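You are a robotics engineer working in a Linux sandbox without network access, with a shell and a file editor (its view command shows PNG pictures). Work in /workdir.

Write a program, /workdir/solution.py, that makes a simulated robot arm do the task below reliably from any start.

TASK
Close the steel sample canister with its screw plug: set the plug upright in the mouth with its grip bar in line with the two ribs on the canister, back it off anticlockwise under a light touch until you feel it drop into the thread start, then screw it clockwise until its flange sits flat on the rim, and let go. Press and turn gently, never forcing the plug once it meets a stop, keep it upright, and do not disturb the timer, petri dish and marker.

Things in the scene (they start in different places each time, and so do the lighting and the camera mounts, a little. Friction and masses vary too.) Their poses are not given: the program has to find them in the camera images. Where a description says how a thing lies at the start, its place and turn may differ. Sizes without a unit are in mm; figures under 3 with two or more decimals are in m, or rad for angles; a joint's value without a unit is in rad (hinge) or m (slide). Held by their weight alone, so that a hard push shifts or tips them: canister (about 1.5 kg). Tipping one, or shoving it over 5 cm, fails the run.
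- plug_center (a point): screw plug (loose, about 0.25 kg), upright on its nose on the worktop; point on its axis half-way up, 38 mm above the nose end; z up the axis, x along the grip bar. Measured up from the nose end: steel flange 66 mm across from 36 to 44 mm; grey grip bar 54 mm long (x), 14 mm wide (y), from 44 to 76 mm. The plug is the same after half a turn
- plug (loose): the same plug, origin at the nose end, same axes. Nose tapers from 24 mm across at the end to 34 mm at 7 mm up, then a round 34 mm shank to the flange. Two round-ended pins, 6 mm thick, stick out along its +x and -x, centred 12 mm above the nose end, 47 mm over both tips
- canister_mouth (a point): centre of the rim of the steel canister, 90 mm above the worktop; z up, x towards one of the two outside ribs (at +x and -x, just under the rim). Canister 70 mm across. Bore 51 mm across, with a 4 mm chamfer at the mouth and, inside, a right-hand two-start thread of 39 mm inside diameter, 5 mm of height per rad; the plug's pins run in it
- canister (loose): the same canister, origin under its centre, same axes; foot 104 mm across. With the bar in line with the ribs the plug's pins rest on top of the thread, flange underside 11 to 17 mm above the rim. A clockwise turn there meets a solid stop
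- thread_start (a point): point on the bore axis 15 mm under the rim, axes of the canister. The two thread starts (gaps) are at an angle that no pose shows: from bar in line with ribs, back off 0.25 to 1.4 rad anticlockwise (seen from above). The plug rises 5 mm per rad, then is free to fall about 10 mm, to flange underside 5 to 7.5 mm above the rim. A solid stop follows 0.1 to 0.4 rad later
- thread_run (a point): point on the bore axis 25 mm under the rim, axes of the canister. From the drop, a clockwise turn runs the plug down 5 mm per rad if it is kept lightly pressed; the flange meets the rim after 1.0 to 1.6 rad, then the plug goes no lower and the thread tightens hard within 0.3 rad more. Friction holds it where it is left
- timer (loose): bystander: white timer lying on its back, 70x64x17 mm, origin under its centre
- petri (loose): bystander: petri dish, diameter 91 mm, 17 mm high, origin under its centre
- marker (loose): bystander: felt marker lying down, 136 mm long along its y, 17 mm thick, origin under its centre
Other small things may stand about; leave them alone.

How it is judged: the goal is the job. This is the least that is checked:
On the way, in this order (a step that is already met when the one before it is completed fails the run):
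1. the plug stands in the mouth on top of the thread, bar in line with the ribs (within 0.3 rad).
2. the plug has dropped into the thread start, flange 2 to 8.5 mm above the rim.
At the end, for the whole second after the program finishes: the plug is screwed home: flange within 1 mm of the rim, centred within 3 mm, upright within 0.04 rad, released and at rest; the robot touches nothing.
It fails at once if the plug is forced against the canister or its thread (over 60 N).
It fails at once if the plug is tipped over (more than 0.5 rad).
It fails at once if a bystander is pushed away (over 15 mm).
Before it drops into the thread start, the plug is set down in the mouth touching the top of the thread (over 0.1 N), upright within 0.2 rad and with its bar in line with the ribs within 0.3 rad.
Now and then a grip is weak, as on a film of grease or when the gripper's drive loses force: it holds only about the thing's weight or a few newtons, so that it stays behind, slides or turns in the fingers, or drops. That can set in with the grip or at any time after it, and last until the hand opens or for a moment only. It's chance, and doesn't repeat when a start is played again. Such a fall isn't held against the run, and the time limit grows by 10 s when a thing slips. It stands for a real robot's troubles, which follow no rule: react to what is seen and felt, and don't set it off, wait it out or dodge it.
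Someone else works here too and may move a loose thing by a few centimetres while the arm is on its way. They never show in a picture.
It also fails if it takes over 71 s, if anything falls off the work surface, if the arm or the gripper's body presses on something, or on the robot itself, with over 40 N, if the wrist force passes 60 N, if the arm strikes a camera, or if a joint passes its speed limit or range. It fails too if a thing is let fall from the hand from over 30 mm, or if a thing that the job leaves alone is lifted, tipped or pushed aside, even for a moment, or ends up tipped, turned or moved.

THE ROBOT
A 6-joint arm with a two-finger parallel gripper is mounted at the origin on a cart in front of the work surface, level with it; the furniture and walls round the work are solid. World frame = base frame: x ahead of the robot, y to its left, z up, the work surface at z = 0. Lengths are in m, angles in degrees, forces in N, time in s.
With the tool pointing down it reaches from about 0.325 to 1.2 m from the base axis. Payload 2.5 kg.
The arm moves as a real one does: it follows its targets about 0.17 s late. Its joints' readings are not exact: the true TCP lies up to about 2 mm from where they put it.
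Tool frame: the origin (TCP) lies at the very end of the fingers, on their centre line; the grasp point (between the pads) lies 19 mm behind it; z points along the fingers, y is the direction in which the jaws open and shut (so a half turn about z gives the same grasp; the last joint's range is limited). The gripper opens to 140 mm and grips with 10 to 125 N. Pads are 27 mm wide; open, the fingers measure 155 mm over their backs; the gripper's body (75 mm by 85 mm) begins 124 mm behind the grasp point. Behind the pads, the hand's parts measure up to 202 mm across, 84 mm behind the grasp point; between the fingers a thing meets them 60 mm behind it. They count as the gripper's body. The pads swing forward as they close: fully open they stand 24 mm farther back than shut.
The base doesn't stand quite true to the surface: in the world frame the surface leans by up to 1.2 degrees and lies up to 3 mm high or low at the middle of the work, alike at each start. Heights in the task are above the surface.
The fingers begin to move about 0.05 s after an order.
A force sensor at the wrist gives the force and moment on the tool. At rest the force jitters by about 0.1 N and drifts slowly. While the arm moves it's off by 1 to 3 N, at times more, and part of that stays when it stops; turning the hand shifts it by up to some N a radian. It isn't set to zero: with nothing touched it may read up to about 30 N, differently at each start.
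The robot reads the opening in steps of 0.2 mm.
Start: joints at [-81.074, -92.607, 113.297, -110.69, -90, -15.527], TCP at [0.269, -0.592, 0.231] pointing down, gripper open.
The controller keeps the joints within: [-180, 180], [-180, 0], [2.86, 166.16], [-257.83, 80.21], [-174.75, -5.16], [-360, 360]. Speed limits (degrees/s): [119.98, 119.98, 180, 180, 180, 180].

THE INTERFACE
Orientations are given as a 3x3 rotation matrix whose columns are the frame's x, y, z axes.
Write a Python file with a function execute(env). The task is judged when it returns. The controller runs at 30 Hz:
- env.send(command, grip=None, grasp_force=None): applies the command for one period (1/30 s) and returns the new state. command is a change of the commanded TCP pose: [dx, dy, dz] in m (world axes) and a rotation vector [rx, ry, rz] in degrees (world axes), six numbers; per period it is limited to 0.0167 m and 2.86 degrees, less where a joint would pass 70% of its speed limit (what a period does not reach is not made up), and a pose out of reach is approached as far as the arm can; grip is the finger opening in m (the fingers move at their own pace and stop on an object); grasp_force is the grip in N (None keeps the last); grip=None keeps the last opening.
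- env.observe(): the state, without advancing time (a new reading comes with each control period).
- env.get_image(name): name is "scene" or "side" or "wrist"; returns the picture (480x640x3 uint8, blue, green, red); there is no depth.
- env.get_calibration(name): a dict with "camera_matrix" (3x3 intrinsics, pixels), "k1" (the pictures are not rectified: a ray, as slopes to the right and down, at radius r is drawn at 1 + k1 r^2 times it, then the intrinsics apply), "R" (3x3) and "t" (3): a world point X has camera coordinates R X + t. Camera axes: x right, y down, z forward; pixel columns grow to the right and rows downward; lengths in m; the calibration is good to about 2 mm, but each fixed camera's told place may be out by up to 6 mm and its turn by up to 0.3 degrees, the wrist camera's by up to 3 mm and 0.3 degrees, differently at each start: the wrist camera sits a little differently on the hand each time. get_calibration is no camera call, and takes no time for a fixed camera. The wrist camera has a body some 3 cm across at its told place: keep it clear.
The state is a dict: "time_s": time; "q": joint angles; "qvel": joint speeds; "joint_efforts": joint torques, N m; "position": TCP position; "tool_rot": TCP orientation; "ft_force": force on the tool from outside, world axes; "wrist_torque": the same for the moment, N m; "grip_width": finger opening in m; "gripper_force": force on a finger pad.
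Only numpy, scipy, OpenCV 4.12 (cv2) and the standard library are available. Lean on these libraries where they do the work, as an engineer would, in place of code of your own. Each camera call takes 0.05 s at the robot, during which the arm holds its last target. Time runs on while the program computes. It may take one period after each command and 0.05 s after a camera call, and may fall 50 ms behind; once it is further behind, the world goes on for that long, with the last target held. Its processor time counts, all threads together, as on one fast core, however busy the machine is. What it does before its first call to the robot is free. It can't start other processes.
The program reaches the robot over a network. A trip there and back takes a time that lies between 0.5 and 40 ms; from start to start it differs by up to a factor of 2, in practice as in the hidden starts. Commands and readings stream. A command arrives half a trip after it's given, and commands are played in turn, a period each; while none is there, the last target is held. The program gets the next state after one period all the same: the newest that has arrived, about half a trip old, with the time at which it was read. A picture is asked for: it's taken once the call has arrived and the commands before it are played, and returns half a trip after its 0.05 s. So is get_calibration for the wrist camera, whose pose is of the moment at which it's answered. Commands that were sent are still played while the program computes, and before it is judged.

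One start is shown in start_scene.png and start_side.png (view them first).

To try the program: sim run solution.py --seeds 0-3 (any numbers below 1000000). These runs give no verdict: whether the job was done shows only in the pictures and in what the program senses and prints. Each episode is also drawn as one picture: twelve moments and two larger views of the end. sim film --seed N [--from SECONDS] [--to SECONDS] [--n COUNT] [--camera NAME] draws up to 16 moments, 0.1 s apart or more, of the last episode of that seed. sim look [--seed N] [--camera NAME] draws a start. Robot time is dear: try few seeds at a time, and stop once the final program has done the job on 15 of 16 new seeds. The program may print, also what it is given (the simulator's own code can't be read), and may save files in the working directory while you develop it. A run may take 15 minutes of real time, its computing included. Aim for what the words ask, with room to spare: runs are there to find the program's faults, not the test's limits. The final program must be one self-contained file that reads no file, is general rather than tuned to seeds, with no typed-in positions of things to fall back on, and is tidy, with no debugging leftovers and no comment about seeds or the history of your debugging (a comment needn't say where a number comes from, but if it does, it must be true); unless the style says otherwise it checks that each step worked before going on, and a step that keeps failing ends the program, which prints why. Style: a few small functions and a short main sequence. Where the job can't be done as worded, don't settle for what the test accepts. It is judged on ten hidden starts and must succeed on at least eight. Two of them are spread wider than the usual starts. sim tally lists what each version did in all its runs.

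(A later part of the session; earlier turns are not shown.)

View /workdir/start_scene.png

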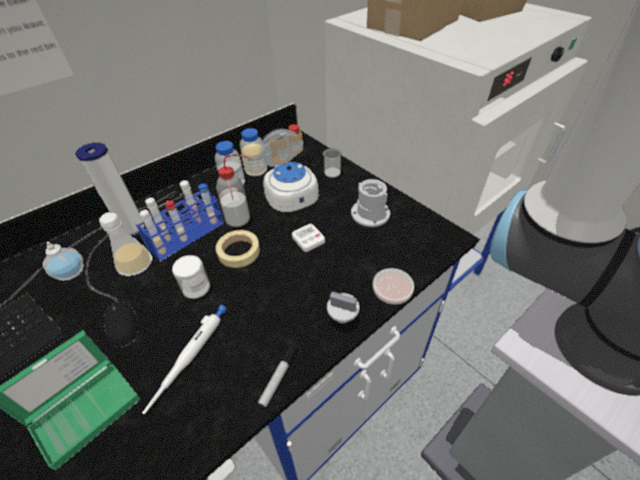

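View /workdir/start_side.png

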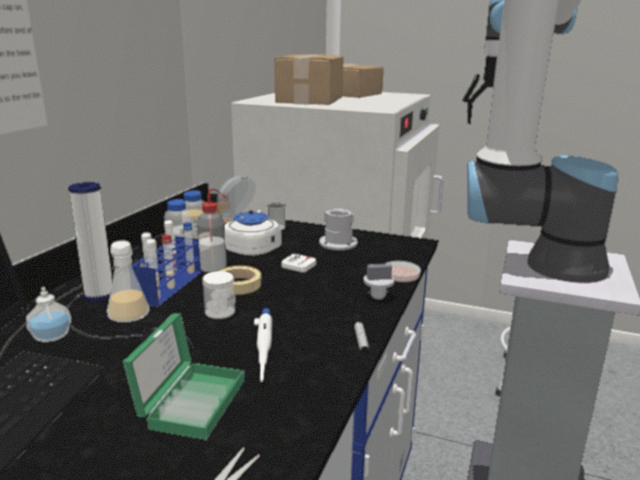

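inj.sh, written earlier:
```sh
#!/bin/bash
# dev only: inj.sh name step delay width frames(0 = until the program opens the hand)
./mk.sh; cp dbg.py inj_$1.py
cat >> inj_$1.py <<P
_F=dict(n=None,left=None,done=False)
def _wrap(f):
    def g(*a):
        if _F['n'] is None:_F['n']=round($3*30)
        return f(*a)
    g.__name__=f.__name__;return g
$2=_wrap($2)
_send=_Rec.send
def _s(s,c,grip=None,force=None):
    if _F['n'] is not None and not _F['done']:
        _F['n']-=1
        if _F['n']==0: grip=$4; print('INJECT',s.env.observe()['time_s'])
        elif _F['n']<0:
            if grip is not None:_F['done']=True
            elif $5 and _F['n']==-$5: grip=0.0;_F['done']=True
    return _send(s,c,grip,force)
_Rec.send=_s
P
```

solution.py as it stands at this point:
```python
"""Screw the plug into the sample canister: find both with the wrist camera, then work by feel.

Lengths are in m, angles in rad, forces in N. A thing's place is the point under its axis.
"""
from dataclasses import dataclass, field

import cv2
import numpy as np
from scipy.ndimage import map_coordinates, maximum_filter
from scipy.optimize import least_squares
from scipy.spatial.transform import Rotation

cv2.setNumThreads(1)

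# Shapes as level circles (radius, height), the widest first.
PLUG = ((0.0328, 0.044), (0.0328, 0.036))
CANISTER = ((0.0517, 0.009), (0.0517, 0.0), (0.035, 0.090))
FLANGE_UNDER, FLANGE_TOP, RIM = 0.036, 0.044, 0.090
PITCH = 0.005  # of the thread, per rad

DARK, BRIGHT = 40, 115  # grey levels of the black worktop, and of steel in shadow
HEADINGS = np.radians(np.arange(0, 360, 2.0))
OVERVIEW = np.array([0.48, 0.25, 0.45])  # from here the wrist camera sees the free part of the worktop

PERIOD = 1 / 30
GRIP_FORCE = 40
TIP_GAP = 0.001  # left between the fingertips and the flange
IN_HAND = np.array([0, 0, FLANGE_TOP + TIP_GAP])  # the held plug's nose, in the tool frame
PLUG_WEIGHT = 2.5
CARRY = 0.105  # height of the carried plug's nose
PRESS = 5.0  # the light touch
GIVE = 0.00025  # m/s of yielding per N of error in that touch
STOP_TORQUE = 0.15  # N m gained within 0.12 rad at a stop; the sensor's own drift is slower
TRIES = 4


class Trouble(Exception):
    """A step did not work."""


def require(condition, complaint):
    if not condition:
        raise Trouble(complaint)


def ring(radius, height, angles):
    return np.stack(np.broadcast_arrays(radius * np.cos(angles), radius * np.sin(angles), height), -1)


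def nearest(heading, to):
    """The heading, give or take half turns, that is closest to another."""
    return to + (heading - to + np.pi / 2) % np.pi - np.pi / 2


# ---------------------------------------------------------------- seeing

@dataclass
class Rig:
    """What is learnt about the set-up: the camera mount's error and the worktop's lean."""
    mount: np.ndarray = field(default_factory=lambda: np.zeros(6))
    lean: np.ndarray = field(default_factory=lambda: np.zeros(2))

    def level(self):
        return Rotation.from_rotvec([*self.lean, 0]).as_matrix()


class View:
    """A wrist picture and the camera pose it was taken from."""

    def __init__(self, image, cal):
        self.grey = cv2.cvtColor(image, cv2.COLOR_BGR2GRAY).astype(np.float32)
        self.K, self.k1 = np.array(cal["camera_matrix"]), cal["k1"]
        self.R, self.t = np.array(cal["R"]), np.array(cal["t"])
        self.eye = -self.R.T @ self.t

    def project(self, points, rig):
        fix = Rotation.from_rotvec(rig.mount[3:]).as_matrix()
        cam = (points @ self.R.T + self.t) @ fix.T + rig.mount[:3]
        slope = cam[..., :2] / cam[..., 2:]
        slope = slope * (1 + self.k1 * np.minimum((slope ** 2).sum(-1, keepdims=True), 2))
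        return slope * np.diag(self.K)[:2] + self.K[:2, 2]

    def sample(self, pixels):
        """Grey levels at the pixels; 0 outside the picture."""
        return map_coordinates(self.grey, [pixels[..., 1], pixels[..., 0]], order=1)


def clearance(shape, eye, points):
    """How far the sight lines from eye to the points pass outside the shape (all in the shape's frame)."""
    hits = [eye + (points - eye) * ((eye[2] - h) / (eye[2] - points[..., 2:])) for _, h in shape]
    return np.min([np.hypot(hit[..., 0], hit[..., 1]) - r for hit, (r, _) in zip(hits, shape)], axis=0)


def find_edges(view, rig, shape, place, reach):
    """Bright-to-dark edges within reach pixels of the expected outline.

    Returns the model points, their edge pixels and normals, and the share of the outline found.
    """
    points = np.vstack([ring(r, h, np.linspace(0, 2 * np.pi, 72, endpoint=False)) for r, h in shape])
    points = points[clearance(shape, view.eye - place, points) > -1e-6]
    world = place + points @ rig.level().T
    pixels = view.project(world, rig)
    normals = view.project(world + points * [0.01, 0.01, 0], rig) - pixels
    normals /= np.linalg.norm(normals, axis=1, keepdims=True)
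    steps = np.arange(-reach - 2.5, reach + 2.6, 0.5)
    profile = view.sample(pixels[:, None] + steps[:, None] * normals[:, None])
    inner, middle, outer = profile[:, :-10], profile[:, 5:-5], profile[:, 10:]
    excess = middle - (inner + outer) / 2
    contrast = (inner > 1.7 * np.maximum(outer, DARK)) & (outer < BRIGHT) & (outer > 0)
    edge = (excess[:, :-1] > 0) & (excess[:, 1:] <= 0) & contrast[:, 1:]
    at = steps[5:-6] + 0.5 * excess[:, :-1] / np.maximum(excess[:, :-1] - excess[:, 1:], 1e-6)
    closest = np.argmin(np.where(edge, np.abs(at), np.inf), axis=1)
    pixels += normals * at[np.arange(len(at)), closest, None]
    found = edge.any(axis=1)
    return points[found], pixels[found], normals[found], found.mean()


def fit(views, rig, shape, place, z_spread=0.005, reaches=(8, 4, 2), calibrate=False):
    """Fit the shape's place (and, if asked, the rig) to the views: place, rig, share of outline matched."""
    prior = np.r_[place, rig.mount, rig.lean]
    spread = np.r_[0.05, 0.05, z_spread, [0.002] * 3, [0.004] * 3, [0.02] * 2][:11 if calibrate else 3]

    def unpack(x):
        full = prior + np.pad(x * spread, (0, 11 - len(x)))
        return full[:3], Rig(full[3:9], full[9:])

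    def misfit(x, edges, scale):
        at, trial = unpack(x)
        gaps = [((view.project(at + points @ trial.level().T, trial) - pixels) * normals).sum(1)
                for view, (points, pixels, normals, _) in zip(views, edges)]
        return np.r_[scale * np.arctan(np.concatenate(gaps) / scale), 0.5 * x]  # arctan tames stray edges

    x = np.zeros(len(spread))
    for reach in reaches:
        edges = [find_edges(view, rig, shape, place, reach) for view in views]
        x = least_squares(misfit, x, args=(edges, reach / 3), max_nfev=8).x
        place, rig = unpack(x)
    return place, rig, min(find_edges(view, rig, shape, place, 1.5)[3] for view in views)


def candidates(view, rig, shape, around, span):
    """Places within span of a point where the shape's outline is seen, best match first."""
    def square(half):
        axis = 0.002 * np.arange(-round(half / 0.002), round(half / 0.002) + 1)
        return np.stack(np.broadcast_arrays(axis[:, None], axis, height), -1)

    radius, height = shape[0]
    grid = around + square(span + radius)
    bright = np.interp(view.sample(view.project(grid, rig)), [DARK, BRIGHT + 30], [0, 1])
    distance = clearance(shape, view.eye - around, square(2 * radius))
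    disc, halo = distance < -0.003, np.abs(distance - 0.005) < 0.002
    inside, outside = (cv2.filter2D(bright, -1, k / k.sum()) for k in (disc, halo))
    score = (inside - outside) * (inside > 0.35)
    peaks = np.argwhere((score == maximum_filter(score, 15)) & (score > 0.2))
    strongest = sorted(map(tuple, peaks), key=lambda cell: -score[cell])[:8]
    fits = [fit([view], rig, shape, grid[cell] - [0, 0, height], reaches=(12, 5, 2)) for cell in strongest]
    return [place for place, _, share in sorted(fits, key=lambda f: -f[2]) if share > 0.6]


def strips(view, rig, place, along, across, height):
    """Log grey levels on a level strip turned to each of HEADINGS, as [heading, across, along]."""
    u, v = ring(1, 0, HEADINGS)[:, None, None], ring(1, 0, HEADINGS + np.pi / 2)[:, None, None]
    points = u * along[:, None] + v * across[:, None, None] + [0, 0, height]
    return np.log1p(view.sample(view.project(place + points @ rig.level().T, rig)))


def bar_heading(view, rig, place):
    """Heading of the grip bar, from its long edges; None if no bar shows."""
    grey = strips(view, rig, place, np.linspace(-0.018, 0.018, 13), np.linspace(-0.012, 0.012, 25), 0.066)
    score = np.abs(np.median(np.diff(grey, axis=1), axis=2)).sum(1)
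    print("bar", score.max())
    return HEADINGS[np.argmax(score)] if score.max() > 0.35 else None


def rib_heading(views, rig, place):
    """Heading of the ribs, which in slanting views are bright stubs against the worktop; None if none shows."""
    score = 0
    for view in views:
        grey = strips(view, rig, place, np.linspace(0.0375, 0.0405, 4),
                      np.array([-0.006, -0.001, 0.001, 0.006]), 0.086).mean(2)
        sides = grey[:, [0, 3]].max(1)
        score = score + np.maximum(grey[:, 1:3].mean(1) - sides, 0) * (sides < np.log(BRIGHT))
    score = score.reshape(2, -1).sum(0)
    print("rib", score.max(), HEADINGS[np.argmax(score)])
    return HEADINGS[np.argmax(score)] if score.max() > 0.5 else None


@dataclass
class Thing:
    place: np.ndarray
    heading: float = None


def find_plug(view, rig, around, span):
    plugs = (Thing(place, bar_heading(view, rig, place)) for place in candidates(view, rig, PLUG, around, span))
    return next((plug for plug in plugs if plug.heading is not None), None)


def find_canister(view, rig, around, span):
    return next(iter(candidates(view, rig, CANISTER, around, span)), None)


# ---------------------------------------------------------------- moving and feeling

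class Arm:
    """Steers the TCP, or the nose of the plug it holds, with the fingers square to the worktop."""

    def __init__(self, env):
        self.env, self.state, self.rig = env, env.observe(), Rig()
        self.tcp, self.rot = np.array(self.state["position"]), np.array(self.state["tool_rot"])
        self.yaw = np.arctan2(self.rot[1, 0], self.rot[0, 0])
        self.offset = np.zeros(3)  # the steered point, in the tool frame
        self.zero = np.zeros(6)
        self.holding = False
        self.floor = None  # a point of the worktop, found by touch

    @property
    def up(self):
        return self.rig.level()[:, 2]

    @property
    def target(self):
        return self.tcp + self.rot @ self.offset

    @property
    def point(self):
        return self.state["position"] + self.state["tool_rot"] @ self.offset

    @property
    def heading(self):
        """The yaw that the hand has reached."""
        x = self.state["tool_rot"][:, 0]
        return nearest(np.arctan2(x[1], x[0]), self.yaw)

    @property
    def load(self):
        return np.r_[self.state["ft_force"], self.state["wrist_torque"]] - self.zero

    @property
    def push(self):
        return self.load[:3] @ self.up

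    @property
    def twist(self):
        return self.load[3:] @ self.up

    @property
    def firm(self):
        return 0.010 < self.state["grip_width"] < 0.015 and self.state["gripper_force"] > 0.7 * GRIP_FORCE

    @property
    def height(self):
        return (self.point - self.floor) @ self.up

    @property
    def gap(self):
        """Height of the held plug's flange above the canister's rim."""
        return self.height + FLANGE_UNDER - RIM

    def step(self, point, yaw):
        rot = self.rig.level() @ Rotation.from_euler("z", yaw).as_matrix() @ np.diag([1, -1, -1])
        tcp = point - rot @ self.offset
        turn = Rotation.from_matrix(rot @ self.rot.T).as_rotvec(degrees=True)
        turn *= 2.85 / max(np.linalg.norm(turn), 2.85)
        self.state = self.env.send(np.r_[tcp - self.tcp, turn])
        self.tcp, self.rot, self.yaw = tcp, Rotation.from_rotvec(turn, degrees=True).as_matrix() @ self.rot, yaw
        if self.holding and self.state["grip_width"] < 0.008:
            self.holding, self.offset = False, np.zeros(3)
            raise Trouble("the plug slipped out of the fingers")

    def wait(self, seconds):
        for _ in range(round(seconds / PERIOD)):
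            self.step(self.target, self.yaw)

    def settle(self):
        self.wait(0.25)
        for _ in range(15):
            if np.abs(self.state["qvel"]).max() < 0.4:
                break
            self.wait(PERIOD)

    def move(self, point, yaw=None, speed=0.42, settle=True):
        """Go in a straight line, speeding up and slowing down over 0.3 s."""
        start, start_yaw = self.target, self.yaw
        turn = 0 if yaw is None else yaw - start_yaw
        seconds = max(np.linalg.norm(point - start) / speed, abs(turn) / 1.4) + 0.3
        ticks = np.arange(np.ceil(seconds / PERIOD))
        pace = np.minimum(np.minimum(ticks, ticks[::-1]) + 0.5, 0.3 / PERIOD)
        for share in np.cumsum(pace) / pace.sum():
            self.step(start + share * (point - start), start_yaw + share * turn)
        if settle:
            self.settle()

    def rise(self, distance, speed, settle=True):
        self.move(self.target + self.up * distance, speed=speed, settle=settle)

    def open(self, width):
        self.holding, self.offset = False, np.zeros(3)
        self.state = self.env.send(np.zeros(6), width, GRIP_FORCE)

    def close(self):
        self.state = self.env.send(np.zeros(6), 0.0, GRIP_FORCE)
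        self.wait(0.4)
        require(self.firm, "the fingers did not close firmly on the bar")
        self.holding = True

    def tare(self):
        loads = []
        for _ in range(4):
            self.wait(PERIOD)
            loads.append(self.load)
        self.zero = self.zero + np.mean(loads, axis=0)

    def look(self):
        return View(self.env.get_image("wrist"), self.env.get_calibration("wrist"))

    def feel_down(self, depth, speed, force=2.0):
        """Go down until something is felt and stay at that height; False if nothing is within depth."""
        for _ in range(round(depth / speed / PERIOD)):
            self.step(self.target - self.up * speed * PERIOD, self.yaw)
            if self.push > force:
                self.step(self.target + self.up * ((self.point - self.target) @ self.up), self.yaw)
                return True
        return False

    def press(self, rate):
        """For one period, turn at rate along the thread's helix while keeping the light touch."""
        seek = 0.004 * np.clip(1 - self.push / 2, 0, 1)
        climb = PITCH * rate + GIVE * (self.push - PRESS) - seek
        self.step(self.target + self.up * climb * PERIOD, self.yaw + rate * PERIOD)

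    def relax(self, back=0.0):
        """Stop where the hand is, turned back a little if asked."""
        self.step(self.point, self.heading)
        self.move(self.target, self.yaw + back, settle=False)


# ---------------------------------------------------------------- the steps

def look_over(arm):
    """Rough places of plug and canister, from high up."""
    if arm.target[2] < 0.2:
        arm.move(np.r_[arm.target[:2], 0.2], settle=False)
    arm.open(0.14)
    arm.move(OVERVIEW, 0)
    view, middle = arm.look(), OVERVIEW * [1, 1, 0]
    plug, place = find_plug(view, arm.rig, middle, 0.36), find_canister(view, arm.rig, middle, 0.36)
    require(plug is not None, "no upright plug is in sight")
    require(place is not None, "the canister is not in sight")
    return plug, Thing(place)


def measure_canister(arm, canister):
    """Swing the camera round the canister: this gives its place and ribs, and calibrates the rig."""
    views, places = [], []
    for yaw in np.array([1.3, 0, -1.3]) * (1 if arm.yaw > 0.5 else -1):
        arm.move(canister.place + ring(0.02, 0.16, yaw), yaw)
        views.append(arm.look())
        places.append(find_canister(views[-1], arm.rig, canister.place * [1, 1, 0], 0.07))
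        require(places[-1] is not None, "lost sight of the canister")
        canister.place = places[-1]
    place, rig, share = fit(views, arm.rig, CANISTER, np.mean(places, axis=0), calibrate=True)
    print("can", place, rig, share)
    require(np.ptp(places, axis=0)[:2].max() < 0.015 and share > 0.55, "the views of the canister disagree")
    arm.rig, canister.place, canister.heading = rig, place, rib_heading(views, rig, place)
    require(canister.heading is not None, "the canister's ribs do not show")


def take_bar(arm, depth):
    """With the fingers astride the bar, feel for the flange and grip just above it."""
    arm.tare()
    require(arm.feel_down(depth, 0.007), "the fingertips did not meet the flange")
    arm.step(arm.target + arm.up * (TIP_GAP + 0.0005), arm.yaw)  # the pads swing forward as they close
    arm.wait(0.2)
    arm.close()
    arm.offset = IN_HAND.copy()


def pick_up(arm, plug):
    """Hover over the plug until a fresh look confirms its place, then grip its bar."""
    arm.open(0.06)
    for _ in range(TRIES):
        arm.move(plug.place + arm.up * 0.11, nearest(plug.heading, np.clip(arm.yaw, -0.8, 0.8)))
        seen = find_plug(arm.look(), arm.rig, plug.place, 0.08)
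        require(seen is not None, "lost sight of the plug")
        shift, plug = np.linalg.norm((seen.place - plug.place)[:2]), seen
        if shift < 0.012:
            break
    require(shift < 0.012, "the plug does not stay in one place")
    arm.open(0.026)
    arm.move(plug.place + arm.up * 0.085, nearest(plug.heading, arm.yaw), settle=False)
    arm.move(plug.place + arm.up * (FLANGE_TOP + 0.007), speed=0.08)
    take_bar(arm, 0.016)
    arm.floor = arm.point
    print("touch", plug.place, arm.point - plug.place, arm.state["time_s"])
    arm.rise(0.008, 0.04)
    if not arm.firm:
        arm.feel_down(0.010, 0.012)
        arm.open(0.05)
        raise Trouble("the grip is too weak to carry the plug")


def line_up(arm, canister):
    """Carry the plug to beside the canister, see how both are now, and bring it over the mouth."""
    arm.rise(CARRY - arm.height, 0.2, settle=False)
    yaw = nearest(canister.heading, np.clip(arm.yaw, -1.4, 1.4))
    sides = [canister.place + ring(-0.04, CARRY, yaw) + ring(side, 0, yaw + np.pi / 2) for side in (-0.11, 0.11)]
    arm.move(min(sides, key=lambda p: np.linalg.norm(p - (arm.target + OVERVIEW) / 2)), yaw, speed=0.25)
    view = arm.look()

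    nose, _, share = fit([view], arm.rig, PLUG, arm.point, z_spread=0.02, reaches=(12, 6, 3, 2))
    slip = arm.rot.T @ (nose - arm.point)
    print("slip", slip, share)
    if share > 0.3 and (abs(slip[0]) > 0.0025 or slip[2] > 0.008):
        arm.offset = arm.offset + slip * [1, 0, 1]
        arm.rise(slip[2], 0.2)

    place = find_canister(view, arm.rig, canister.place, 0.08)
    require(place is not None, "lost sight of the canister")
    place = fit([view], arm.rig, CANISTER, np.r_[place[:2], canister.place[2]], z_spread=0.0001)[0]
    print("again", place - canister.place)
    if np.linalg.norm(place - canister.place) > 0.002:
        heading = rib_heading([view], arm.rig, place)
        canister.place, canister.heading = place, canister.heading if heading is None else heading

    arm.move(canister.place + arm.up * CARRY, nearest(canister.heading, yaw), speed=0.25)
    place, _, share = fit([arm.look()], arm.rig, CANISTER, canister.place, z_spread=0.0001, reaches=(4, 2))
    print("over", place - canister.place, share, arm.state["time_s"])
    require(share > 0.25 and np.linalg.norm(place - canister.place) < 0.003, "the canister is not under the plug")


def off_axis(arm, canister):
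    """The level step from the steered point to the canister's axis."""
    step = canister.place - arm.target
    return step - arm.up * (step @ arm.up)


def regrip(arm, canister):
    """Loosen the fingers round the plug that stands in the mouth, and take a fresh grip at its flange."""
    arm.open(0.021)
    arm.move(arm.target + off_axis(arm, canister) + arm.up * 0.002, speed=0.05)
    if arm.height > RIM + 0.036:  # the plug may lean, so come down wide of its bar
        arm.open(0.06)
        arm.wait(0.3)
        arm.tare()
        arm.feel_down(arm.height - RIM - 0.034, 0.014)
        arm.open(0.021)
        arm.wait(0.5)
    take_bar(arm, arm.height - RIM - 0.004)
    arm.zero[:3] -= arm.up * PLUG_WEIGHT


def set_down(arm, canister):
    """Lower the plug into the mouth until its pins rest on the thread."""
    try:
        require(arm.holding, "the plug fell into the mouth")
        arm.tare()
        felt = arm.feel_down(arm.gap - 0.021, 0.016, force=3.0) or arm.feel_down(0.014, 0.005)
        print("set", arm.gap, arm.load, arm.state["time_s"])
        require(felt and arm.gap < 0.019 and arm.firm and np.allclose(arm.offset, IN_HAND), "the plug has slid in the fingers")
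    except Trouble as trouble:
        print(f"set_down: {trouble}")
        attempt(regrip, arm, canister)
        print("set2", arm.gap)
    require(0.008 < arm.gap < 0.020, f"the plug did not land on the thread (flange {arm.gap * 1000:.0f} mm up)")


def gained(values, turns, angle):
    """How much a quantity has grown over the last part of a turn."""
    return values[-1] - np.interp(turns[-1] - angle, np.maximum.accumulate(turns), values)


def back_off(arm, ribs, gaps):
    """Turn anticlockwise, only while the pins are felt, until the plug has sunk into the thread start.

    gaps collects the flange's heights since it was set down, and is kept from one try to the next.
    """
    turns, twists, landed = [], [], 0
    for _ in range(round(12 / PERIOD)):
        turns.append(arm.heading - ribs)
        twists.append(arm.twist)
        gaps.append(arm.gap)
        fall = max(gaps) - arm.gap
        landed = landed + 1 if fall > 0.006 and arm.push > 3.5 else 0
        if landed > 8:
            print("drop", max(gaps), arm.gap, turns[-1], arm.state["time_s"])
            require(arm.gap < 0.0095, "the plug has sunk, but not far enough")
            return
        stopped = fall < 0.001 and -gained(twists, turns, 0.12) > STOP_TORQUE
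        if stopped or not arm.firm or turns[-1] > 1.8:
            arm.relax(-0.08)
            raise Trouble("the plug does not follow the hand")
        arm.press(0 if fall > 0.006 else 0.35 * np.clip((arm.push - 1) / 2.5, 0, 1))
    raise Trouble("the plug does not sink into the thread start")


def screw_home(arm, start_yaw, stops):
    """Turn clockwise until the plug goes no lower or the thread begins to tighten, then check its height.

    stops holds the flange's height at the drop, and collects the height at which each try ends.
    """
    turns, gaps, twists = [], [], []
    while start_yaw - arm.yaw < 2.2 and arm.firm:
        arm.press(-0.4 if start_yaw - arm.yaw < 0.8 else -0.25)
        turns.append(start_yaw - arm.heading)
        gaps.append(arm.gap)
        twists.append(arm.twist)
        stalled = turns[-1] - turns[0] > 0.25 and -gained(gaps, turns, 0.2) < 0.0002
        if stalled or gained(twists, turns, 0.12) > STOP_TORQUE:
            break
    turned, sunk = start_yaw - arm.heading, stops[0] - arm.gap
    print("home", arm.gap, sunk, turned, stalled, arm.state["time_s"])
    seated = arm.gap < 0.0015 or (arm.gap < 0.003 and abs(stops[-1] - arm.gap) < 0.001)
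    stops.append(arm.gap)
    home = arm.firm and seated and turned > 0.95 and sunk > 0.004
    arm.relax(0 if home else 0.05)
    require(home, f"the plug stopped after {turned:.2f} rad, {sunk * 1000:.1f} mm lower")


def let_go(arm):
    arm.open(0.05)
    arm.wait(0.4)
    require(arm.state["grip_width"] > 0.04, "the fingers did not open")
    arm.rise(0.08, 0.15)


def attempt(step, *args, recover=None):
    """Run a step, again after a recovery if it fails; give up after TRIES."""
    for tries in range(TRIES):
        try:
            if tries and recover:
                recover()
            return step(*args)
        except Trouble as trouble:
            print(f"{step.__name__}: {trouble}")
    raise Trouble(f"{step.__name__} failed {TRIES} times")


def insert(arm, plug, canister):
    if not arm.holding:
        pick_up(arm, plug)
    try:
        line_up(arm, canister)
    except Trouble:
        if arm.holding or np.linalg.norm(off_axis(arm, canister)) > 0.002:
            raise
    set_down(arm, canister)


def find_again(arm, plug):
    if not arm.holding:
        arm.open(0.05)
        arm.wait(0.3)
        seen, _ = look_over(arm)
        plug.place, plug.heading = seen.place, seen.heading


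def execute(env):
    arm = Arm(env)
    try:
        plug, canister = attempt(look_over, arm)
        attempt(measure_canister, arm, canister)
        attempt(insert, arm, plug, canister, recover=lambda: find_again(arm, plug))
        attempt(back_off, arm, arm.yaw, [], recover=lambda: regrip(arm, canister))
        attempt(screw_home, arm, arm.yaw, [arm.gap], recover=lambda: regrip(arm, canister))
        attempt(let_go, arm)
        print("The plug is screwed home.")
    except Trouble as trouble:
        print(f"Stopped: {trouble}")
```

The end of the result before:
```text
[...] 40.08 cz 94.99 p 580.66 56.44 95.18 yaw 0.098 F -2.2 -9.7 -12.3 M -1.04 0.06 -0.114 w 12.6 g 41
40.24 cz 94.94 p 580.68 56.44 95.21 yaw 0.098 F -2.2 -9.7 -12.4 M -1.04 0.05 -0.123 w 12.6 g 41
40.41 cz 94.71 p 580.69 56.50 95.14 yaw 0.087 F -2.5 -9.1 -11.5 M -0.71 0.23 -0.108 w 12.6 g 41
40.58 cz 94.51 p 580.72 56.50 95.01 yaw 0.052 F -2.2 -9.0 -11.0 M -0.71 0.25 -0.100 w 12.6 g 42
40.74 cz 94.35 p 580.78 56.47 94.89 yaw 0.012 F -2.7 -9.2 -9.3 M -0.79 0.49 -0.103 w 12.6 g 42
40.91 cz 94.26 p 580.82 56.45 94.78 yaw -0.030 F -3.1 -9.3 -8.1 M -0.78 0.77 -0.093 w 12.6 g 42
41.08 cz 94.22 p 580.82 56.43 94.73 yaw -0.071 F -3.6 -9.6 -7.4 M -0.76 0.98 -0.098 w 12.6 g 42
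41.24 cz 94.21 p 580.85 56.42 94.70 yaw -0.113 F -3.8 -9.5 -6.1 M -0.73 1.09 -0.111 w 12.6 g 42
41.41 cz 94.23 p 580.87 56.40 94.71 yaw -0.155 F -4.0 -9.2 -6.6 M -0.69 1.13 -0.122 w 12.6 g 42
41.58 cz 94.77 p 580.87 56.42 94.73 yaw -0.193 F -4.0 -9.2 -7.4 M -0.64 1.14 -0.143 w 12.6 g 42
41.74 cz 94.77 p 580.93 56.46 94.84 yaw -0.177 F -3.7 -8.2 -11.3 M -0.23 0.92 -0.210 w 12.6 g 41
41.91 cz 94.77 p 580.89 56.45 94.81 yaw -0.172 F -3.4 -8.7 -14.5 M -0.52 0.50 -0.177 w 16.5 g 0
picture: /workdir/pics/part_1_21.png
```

```bash
cd /workdir; python3 - <<'E'
s=open('solution.py').read()
def rep(a,b):
    global s
    assert a in s,a
    s=s.replace(a,b)
def cut(a,b,new):
    global s
    i=s.index(a);j=s.index(b,i);s=s[:i]+new+s[j:]
rep("TIP_GAP = 0.001  # left between the fingertips and the flange\n","")
rep("FLANGE_TOP + TIP_GAP])","FLANGE_TOP])")
cut("def take_bar","def pick_up",'''def take_bar(arm, depth):
    """With the fingers astride the bar, feel for the flange, and grip with the fingertips resting on it."""
    arm.tare()
    require(arm.feel_down(depth, 0.006, force=3.0), "the fingertips did not meet the flange")
    arm.step(arm.target + arm.up * 0.0003, arm.yaw)  # the pads swing forward as they close
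    arm.open(0.024)
    arm.wait(0.2)
    arm.close()
    arm.offset = IN_HAND


''')
cut("def regrip","def set_down",'''def regrip(arm, canister):
    """Take a fresh grip on the plug that stands in the mouth, never leaving it room to lean."""
    arm.open(0.017 if arm.holding or arm.state["grip_width"] > 0.010 else 0.06)
    arm.move(arm.target + off_axis(arm, canister) + arm.up * 0.0015, speed=0.05)
    if arm.state["grip_width"] > 0.04:  # it fell in: come down wide of its bar, and stand it up
        arm.tare()
        arm.feel_down(arm.height - RIM - 0.034, 0.014)
        arm.close()
        arm.open(0.017)
        arm.wait(0.2)
    take_bar(arm, arm.height - RIM - 0.003)
    arm.zero[:3] -= arm.up * PLUG_WEIGHT


''')
rep("never leaving it room to lean","leaving it little room to lean")
rep("0.017 if arm.holding or arm.state","0.017 if arm.state")
rep('''        self.wait(0.4)
        require(self.firm, "the fingers did not close firmly on the bar")''','''        self.wait(0.4 + self.state["grip_width"] * 4)
        require(self.firm, "the fingers did not close firmly on the bar")''')
rep('''        stopped = fall < 0.001 and -gained(twists, turns, 0.12) > STOP_TORQUE
        if stopped or''','''        stalled = turns[-1] - turns[0] > 0.4 and gained(gaps[-len(turns):], turns, 0.4) < 0.0003
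        stopped = turns[-1] - turns[0] > 0.15 and -gained(twists, turns, 0.12) > STOP_TORQUE
        if (fall < 0.0005 and (stalled or stopped)) or''')
rep('''        if stalled or gained(twists, turns, 0.12) > STOP_TORQUE:''','''        tight = turns[-1] - turns[0] > 0.15 and gained(twists, turns, 0.12) > STOP_TORQUE
        if stalled or tight:''')
rep("turned > 0.95 and sunk > 0.004","turned > 0.95 and sunk > 0.003")
open('solution.py','w').write(s)
E
./inj.sh a line_up 1.2 0.0145 2; ./inj.sh b set_down 0.4 0.018 8; ./inj.sh c back_off 0.7 0.0145 0
i=20; for n in a b c; do sim run inj_$n.py --seeds $i-$i | grep -v -e '^    bar' -e '^    rib'  -e '^    can' -e printed; i=$((i+1)); done
```

```text
seed 20: ran (43.4 s, 0.53 s of it while the program computed)
  peaks (forces smoothed over 0.04 s; joint_speed as a share of its limit): {'wrist_N': 12.88, 'joint_speed': 0.5}; upsets: ['plug was moved 26 mm at 9.4 s']
    touch [ 0.4539  0.2978 -0.0004] [0.0005 0.0001 0.0001] 15.525
    INJECT 17.4917
    slip [0.     0.0002 0.0152] 0.5342465753424658
    again [ 0.0001  0.0009 -0.    ]
    over [ 0.0001 -0.0001  0.    ] 0.5714285714285714 21.4917
    set 0.015815498327585248 [-0.8042 -0.0129  4.4569  0.1091  0.3176 -0.0181] 25.025
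    set_down: the plug has slid in the fingers
    set2 0.014742532215670318
    drop 0.017808235885676094 0.006656728477606219 0.7385742005072986 35.9917
    home 0.0012356053378353715 0.005421123139770848 1.2704578069337455 True 40.0583
    The plug is screwed home.
    /workdir/d/r_253141.pkl
seed 20 drawn, picture: /workdir/pics/film_24_20.png
1 run
seed 21: ran (50.76 s, 0.51 s of it while the program computed)
  peaks (forces smoothed over 0.04 s; joint_speed as a share of its limit): {'wrist_N': 21.36, 'joint_speed': 0.5}
    touch [ 0.5321  0.3846 -0.0022] [0.0004 0.0001 0.0015] 14.275
    slip [-0.0007 -0.0004  0.0008] 0.6486486486486487
    again [ 0.0007 -0.0001 -0.0001]
    over [ 0.0001 -0.     -0.    ] 0.5679012345679012 19.2417
    INJECT 19.725
    set 0.04782831709069346 [ 0.3299  0.1002  3.3373 -0.009  -0.0003 -0.0073] 19.9917
    set_down: the plug has slid in the fingers
    regrip: the fingers did not close firmly on the bar
    regrip: the fingers did not close firmly on the bar
    set2 0.01727320387227857
    back_off: the plug does not follow the hand
    drop 0.017374535475003894 0.0053309684468943325 0.32603045338843106 37.925
    home 0.005063313788010962 0.0002676546588833706 0.25474362807818807 True 38.7583
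    screw_home: the plug stopped after 0.25 rad, 0.3 mm lower
    home 0.004679867938004401 0.0006511005088899319 0.4595420121552909 True 42.1917
    screw_home: the plug stopped after 0.46 rad, 0.7 mm lower
    home 0.004708310744356348 0.0006226577025379848 0.6643389780993316 True 45.5583
    screw_home: the plug stopped after 0.66 rad, 0.6 mm lower
    home 0.004830865787723154 0.0005001026591711782 0.8683353467981938 True 49.025
    screw_home: the plug stopped after 0.87 rad, 0.5 mm lower
    Stopped: screw_home failed 4 times
    /workdir/d/r_253799.pkl
seed 21 drawn, picture: /workdir/pics/film_25_21.png
1 run
seed 22: ran (39.48 s, 0.38 s of it while the program computed)
  peaks (forces smoothed over 0.04 s; joint_speed as a share of its limit): {'wrist_N': 8.48, 'joint_speed': 0.61}
    touch [ 0.5179  0.4494 -0.0032] [0.0003 0.0001 0.0031] 14.325
    slip [ 0.0002 -0.0002  0.0025] 0.6621621621621622
    again [ 0.0002  0.0007 -0.    ]
    over [0.0002 0.     0.    ] 0.5903614457831325 19.15
    set 0.01392247486120915 [-0.3912 -0.5664  3.7881 -0.1958  0.074  -0.0182] 22.8917
    INJECT 23.5583
    back_off: the plug does not follow the hand
    drop 0.016565358259523266 0.005601898536581745 0.7554531872431551 31.9917
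    home -5.1422048413532484e-05 0.005653320584995278 1.3079494998313128 True 36.1917
    The plug is screwed home.
    /workdir/d/r_254205.pkl
seed 22 drawn, picture: /workdir/pics/film_26_22.png
1 run
```

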